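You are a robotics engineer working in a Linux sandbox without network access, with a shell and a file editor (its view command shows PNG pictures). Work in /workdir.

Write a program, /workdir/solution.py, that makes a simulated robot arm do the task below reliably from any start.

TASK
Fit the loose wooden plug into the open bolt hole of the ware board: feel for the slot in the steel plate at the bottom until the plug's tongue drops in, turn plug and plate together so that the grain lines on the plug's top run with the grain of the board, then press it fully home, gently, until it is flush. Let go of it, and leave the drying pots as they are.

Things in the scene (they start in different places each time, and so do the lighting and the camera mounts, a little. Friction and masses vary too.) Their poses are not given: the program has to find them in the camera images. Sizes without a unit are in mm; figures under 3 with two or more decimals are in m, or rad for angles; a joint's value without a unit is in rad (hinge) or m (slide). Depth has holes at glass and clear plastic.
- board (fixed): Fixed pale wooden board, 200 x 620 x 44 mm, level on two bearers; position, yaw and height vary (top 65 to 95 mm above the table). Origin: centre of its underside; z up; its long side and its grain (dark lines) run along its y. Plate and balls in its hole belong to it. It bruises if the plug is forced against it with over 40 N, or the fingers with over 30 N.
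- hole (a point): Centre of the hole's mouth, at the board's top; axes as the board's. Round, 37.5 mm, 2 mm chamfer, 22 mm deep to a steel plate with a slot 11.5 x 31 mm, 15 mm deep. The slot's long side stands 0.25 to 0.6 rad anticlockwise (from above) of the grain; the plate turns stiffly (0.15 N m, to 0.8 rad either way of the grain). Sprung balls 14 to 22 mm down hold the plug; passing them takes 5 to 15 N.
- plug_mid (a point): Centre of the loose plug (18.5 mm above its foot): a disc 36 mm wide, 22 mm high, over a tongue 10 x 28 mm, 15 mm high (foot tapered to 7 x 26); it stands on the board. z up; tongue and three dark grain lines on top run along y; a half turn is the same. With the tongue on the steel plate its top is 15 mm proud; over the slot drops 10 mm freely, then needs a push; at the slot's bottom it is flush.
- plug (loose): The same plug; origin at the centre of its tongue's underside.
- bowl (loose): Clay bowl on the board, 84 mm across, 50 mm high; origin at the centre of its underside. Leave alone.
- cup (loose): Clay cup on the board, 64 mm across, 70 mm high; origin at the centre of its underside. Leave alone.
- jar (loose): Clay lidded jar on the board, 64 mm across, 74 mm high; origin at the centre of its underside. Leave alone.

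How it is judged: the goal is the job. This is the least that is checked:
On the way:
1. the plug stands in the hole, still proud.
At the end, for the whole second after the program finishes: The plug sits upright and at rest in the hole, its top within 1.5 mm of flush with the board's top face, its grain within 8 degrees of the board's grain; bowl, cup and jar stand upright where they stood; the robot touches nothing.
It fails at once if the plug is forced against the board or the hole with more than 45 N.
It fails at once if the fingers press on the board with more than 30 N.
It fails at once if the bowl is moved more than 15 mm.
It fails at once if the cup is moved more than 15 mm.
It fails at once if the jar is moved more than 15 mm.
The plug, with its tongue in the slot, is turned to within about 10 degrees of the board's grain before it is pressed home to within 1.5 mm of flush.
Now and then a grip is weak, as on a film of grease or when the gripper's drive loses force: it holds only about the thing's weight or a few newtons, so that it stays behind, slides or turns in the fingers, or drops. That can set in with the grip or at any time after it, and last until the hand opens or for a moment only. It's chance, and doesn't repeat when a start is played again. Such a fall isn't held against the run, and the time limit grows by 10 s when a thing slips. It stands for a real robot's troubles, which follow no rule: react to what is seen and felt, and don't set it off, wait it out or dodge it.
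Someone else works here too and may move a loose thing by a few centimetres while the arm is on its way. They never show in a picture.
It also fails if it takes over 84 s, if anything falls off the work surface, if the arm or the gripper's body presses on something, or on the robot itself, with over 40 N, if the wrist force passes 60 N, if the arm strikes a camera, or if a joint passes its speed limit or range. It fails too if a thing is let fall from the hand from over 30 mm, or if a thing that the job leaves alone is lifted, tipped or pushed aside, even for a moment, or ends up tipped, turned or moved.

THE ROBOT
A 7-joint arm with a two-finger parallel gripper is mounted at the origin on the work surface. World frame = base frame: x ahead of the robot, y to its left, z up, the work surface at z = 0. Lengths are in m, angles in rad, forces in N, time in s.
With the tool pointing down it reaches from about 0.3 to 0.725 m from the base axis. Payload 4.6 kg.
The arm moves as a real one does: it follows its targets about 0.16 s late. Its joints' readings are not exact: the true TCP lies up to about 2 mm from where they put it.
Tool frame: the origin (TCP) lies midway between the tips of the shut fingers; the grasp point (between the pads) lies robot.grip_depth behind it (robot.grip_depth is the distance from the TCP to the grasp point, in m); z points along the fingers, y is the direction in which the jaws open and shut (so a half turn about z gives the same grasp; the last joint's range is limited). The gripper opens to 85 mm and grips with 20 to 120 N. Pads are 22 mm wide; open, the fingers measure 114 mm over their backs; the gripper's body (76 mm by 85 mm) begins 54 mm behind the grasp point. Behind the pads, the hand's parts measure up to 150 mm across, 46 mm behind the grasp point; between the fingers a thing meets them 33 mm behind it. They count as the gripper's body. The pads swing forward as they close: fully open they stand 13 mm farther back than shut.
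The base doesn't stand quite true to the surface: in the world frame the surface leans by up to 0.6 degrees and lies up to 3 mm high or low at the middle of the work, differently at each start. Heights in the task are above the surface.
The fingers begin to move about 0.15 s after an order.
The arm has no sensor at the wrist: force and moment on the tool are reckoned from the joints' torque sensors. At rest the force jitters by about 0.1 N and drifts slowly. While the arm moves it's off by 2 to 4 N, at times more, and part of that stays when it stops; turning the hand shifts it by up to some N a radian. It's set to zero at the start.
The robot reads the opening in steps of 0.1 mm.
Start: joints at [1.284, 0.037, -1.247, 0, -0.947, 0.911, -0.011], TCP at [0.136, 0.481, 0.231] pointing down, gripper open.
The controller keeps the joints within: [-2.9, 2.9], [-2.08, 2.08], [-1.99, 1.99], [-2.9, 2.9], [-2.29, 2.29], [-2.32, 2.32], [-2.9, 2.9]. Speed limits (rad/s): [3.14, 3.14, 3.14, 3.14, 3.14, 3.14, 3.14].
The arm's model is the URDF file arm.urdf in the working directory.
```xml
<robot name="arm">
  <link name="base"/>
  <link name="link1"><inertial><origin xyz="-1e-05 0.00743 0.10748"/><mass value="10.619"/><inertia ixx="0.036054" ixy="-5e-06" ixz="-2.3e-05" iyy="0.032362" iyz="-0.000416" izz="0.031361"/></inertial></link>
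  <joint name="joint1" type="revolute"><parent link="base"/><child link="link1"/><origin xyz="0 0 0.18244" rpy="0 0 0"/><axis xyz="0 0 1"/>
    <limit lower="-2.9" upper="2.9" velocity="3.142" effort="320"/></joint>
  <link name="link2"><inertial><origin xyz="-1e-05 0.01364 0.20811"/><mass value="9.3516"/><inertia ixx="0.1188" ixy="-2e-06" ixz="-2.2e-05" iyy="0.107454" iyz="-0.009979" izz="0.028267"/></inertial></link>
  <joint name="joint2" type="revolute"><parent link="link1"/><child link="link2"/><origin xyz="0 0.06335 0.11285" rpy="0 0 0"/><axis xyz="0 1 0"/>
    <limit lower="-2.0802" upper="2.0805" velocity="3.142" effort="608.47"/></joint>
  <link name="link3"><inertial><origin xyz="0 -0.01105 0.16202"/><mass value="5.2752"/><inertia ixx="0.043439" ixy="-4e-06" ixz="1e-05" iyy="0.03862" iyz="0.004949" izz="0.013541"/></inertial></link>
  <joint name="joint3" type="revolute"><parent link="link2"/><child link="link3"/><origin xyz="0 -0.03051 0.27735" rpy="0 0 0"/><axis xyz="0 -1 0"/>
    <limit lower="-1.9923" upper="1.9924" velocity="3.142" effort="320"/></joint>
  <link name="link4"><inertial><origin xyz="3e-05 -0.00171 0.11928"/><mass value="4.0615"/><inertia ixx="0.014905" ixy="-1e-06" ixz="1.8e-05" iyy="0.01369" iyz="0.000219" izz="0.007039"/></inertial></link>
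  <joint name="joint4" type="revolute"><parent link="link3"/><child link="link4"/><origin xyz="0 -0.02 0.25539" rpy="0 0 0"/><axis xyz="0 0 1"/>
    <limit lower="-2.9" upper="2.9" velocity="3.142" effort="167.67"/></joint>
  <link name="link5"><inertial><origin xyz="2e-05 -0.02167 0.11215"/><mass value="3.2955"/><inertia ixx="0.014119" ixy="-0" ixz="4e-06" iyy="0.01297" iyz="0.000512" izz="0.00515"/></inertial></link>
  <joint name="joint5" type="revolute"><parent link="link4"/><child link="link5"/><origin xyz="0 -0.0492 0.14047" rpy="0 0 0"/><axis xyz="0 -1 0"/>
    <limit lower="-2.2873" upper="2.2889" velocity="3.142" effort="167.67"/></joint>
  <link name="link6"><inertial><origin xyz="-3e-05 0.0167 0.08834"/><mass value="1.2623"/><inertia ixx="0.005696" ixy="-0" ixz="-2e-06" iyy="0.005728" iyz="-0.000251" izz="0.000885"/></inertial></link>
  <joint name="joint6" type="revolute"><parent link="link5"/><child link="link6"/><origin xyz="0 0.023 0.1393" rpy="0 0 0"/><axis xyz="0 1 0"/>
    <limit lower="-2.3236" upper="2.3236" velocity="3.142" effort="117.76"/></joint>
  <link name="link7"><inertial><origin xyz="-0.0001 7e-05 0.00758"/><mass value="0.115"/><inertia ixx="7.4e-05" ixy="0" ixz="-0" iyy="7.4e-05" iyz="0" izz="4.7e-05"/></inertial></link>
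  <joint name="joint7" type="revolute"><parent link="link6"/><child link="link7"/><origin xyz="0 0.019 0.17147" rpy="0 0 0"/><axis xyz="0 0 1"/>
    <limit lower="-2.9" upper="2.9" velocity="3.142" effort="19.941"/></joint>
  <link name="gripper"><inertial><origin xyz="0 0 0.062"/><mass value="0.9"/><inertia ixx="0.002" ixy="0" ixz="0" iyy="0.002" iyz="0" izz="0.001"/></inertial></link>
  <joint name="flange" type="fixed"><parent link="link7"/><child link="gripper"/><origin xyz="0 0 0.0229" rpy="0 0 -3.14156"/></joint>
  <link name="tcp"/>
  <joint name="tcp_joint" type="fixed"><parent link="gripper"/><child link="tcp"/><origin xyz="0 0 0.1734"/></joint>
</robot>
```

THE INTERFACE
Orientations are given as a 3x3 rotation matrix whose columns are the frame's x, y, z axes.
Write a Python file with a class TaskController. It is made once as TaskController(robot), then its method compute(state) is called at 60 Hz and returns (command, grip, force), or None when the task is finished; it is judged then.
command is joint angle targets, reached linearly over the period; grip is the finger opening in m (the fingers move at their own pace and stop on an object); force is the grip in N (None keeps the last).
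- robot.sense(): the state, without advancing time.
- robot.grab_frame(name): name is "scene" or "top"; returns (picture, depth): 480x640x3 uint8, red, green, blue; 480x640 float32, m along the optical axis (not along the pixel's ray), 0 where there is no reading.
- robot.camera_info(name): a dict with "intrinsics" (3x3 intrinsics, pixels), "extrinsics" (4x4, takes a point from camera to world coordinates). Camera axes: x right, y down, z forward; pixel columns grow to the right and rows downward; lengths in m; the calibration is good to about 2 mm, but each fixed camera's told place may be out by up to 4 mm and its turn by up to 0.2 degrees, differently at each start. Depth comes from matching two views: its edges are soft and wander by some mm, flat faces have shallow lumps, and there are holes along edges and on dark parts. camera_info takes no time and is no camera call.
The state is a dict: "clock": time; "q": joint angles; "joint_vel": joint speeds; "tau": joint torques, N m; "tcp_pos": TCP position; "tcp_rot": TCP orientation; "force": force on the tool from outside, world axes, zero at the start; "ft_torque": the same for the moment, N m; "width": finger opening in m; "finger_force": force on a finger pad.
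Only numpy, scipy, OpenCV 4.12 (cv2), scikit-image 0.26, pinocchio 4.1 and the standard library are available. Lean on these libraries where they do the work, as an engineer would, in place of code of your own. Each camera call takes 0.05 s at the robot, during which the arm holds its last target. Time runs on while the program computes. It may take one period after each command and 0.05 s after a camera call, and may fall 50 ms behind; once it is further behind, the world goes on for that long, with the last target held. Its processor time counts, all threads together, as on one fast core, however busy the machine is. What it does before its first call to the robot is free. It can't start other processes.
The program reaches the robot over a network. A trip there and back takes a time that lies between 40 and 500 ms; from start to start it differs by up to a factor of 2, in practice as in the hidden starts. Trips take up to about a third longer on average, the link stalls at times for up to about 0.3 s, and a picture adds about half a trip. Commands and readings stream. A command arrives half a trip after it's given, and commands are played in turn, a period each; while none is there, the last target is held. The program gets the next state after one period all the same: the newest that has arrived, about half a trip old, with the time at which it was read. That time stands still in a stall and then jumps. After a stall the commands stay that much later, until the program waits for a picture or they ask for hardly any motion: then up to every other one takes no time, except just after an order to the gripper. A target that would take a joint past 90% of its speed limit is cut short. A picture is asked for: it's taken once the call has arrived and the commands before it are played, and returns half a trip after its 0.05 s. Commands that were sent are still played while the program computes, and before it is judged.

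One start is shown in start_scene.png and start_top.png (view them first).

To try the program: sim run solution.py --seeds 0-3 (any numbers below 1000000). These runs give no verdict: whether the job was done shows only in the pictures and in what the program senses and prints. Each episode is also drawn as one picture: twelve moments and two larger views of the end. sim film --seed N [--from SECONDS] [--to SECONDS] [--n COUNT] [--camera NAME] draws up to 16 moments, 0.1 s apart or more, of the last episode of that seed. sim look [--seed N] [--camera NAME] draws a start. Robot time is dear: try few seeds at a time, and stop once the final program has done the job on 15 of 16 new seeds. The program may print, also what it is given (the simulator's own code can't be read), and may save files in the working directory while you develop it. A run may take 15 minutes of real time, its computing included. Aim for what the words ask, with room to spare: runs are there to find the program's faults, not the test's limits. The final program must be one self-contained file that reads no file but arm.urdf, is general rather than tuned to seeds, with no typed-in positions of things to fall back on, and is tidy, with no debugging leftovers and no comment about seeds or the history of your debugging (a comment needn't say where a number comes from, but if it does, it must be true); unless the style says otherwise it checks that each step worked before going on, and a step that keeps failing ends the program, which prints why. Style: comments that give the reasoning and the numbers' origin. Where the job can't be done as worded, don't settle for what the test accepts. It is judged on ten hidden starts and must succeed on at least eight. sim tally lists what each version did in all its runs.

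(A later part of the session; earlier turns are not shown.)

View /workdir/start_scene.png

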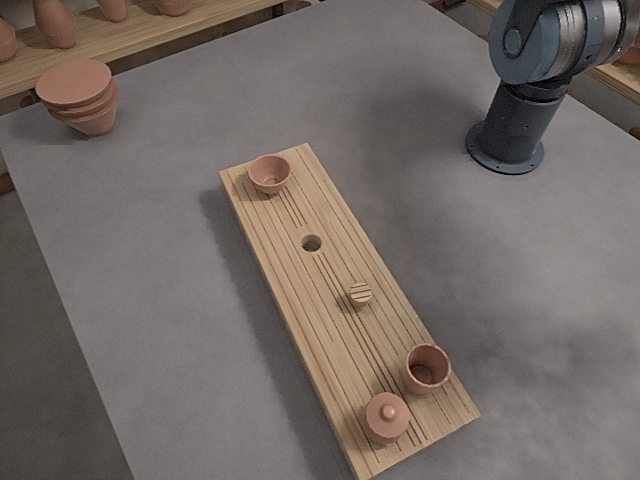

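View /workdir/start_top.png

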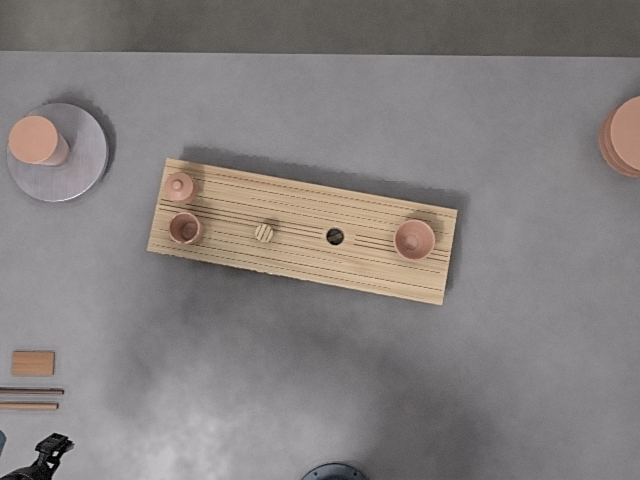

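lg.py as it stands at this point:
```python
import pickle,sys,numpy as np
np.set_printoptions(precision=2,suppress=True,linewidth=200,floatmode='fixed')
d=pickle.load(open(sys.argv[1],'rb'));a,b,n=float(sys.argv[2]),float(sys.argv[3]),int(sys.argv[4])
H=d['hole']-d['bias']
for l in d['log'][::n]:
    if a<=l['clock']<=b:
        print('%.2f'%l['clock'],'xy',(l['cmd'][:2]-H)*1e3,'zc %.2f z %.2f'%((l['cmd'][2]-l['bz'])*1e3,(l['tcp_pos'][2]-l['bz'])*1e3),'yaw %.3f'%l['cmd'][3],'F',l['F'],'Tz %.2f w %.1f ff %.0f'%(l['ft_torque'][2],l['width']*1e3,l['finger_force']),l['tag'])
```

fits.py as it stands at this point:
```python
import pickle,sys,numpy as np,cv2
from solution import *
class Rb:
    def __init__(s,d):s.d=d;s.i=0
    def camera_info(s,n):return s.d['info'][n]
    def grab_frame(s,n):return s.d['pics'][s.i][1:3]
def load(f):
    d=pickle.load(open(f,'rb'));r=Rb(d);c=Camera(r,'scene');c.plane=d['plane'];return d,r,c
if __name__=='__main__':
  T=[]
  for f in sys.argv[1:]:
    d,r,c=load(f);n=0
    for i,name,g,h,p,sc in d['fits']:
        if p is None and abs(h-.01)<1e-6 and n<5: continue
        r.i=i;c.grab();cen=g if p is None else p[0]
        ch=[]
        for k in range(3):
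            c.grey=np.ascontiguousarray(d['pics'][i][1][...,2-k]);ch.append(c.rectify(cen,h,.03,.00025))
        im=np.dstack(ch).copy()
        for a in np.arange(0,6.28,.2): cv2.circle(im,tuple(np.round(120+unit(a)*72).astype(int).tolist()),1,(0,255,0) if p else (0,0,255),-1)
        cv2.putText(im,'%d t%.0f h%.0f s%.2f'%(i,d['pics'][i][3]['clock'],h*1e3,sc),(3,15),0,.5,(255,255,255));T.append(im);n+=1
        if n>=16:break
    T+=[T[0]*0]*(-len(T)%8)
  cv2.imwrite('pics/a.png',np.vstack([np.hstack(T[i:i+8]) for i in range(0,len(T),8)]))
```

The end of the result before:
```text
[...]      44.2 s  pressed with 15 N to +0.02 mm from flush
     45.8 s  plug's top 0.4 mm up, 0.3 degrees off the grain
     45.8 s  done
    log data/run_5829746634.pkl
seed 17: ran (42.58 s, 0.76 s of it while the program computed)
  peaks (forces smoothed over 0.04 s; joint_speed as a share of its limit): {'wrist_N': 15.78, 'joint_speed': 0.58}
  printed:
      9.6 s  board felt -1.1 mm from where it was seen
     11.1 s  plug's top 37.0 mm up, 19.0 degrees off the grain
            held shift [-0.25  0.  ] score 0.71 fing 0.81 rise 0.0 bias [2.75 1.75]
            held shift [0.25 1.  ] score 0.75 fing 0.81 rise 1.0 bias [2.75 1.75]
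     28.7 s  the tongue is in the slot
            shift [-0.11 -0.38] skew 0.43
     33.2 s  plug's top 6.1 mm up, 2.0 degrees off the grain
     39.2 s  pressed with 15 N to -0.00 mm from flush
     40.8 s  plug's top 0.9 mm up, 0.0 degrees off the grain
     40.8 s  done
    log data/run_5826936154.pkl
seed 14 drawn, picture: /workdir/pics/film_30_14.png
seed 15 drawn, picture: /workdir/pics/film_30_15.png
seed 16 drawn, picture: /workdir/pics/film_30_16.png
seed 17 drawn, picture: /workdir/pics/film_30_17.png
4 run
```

```bash
cd /workdir; python lg.py data/run_5773341796.pkl 29 40 12; python fits.py data/run_5773341796.pkl; sim film --seed 13 --from 30 --to 38.5 --n 8
```

View /workdir/pics/a.png

```text
29.06 xy [5.37 0.03] zc 45.00 z 44.81 yaw 0.996 F [  5.14   0.22 -17.37] Tz 0.20 w 85.0 ff 0 withdraw/move
29.27 xy [5.37 0.03] zc 45.00 z 44.81 yaw 0.993 F [  5.57   0.87 -17.84] Tz 0.15 w 85.0 ff 0 find_plug/settle/wait_for
29.46 xy [5.37 0.03] zc 45.00 z 44.81 yaw 0.993 F [  5.70   2.20 -18.71] Tz 0.01 w 85.0 ff 0 find_plug/settle/wait_for
30.01 xy [0.02 0.00] zc 44.97 z 44.95 yaw 0.993 F [  6.16   1.32 -18.33] Tz 0.21 w 85.0 ff 0 straighten/move
30.21 xy [0.00 0.00] zc 38.12 z 45.69 yaw 0.993 F [  5.79   1.10 -17.43] Tz 0.18 w 85.0 ff 0 straighten/move
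30.41 xy [0.00 0.00] zc 14.07 z 44.03 yaw 0.993 F [  5.82   1.61 -15.75] Tz 0.09 w 85.0 ff 0 straighten/move
30.62 xy [0.00 0.00] zc 2.06 z 28.30 yaw 0.993 F [  5.49   1.28 -15.94] Tz 0.16 w 85.0 ff 0 straighten/move
30.81 xy [0.00 0.00] zc 2.00 z 8.39 yaw 0.993 F [  5.87   1.54 -17.83] Tz 0.19 w 85.0 ff 0 straighten/settle/wait_for
31.01 xy [0.00 0.00] zc 2.00 z 2.73 yaw 0.993 F [  5.04   1.22 -16.53] Tz 0.06 w 85.0 ff 0 straighten/slide_fingers
31.21 xy [0.00 0.00] zc 2.00 z 2.22 yaw 0.993 F [  5.46   0.92 -16.08] Tz 0.15 w 85.0 ff 0 straighten/slide_fingers
31.41 xy [0.00 0.00] zc 2.00 z 2.08 yaw 0.993 F [  5.52   0.50 -16.26] Tz 0.19 w 80.9 ff 0 straighten/slide_fingers
31.61 xy [0.00 0.00] zc 2.00 z 2.03 yaw 0.993 F [  5.33   0.49 -16.41] Tz 0.15 w 72.9 ff 0 straighten/slide_fingers
31.82 xy [0.00 0.00] zc 2.00 z 2.00 yaw 0.993 F [  5.53   0.45 -16.31] Tz 0.19 w 64.6 ff 0 straighten/slide_fingers
32.01 xy [0.00 0.00] zc 2.00 z 2.01 yaw 0.993 F [  5.65   0.53 -16.10] Tz 0.20 w 56.9 ff 0 straighten/slide_fingers
32.22 xy [0.00 0.00] zc 2.00 z 2.00 yaw 0.993 F [  5.78   0.41 -16.09] Tz 0.22 w 48.6 ff 0 straighten/wait
32.42 xy [0.00 0.00] zc 2.00 z 2.00 yaw 0.993 F [  5.07   0.96 -15.26] Tz 0.23 w 40.6 ff 1 straighten/wait
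32.61 xy [0.00 0.00] zc 2.00 z 1.85 yaw 0.993 F [-3.81  5.40 -5.95] Tz 0.28 w 37.2 ff 9 straighten/set_opening/wait_for
32.81 xy [0.00 0.00] zc 2.00 z 1.86 yaw 0.993 F [-3.73  5.19 -6.02] Tz 0.27 w 37.2 ff 9 straighten/set_opening/wait_for
33.01 xy [0.00 0.00] zc 2.00 z 1.90 yaw 0.993 F [  6.26   1.35 -16.08] Tz 0.22 w 51.6 ff 0 straighten/set_opening/wait_for
33.21 xy [0.00 0.00] zc 2.00 z 1.92 yaw 0.993 F [  6.43   1.47 -16.26] Tz 0.21 w 79.9 ff 0 straighten/set_opening/wait_for
33.41 xy [0.00 0.00] zc 2.00 z 1.91 yaw 0.959 F [  6.31   1.31 -16.06] Tz 0.22 w 85.0 ff 0 straighten/move
33.62 xy [0.00 0.00] zc 2.00 z 1.91 yaw 0.725 F [  6.23   1.41 -16.47] Tz 0.28 w 85.0 ff 0 straighten/move
33.81 xy [0.00 0.00] zc 2.00 z 1.90 yaw 0.289 F [  5.09   1.62 -15.32] Tz -0.09 w 85.0 ff 0 straighten/move
34.02 xy [0.00 0.00] zc 2.00 z 1.90 yaw -0.181 F [  6.01   2.08 -16.61] Tz -0.12 w 85.0 ff 0 straighten/move
34.21 xy [0.00 0.00] zc 2.00 z 1.90 yaw -0.494 F [  7.36   3.24 -17.29] Tz -0.33 w 85.0 ff 0 straighten/move
34.42 xy [0.00 0.00] zc 2.00 z 1.91 yaw -0.578 F [  7.92   2.45 -16.78] Tz -0.60 w 85.0 ff 0 straighten/move
34.61 xy [0.00 0.00] zc 2.00 z 1.91 yaw -0.578 F [  8.68   1.81 -16.21] Tz -0.61 w 85.0 ff 0 straighten/settle/wait_for
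34.82 xy [0.00 0.00] zc 2.00 z 1.89 yaw -0.578 F [  8.58   3.29 -17.61] Tz -0.83 w 85.0 ff 0 straighten/slide_fingers
35.01 xy [0.00 0.00] zc 2.00 z 1.91 yaw -0.578 F [  9.13   3.33 -17.63] Tz -0.88 w 85.0 ff 0 straighten/slide_fingers
35.21 xy [0.00 0.00] zc 2.00 z 1.92 yaw -0.578 F [  9.12   3.45 -18.12] Tz -0.87 w 80.9 ff 0 straighten/slide_fingers
35.42 xy [0.00 0.00] zc 2.00 z 1.91 yaw -0.578 F [  9.14   3.22 -17.97] Tz -0.86 w 72.6 ff 0 straighten/slide_fingers
35.62 xy [0.00 0.00] zc 2.00 z 1.91 yaw -0.578 F [  9.09   3.48 -17.96] Tz -0.87 w 64.6 ff 0 straighten/slide_fingers
35.81 xy [0.00 0.00] zc 2.00 z 1.91 yaw -0.578 F [  9.23   3.41 -17.84] Tz -0.88 w 56.9 ff 0 straighten/slide_fingers
36.01 xy [0.00 0.00] zc 2.00 z 1.90 yaw -0.578 F [  9.16   3.27 -17.88] Tz -0.88 w 48.9 ff 0 straighten/wait
36.21 xy [0.00 0.00] zc 2.00 z 1.91 yaw -0.578 F [  9.35   3.27 -17.87] Tz -0.88 w 40.9 ff 0 straighten/wait
36.42 xy [0.00 0.00] zc 2.00 z 1.91 yaw -0.578 F [  8.75   3.27 -15.83] Tz -0.90 w 37.2 ff 5 straighten/set_opening/wait_for
36.61 xy [0.00 0.00] zc 2.00 z 1.91 yaw -0.578 F [  8.64   3.18 -15.92] Tz -0.90 w 37.2 ff 5 straighten/set_opening/wait_for
36.82 xy [0.00 0.00] zc 2.00 z 1.93 yaw -0.578 F [  9.21   3.40 -17.79] Tz -0.89 w 52.8 ff 0 straighten/set_opening/wait_for
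37.01 xy [0.00 0.00] zc 2.00 z 1.94 yaw -0.578 F [  9.19   3.44 -18.20] Tz -0.87 w 79.7 ff 0 straighten/set_opening/wait_for
37.22 xy [0.00 0.00] zc 7.42 z 1.94 yaw -0.578 F [  9.13   3.47 -18.05] Tz -0.87 w 85.0 ff 0 withdraw/move
37.42 xy [0.00 0.00] zc 30.95 z 2.70 yaw -0.578 F [  8.80   3.87 -17.50] Tz -0.95 w 85.0 ff 0 withdraw/move
37.61 xy [0.00 0.00] zc 44.80 z 15.98 yaw -0.578 F [  9.00   2.59 -17.55] Tz -0.76 w 85.0 ff 0 withdraw/move
37.80 xy [0.00 0.00] zc 45.00 z 36.85 yaw -0.553 F [  6.94   2.70 -16.99] Tz -0.56 w 85.0 ff 0 withdraw/move
38.01 xy [0.00 0.00] zc 45.00 z 44.19 yaw -0.341 F [  9.17   3.23 -17.30] Tz -0.85 w 85.0 ff 0 withdraw/move
38.21 xy [0.00 0.00] zc 45.00 z 44.73 yaw 0.081 F [  8.66   2.55 -17.94] Tz -0.69 w 85.0 ff 0 withdraw/move
38.42 xy [0.00 0.00] zc 45.00 z 44.79 yaw 0.553 F [  7.75   2.33 -17.89] Tz -0.49 w 85.0 ff 0 withdraw/move
38.62 xy [0.00 0.00] zc 45.00 z 44.79 yaw 0.882 F [  6.23   3.10 -17.60] Tz -0.38 w 85.0 ff 0 withdraw/move
38.81 xy [0.00 0.00] zc 45.00 z 44.79 yaw 0.982 F [  5.85   2.12 -17.58] Tz -0.11 w 85.0 ff 0 withdraw/move
39.01 xy [0.00 0.00] zc 45.00 z 44.79 yaw 0.983 F [  5.74   1.01 -17.18] Tz 0.25 w 85.0 ff 0 find_plug/settle/wait_for
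39.72 xy [0.00 0.00] zc 44.99 z 44.99 yaw 0.983 F [  4.48   0.91 -16.95] Tz 0.01 w 85.0 ff 0 straighten/move
39.91 xy [0.00 0.00] zc 34.80 z 44.99 yaw 0.983 F [  4.52   0.95 -17.20] Tz -0.00 w 85.0 ff 0 straighten/move
picture: /workdir/pics/part_4_13.png
```

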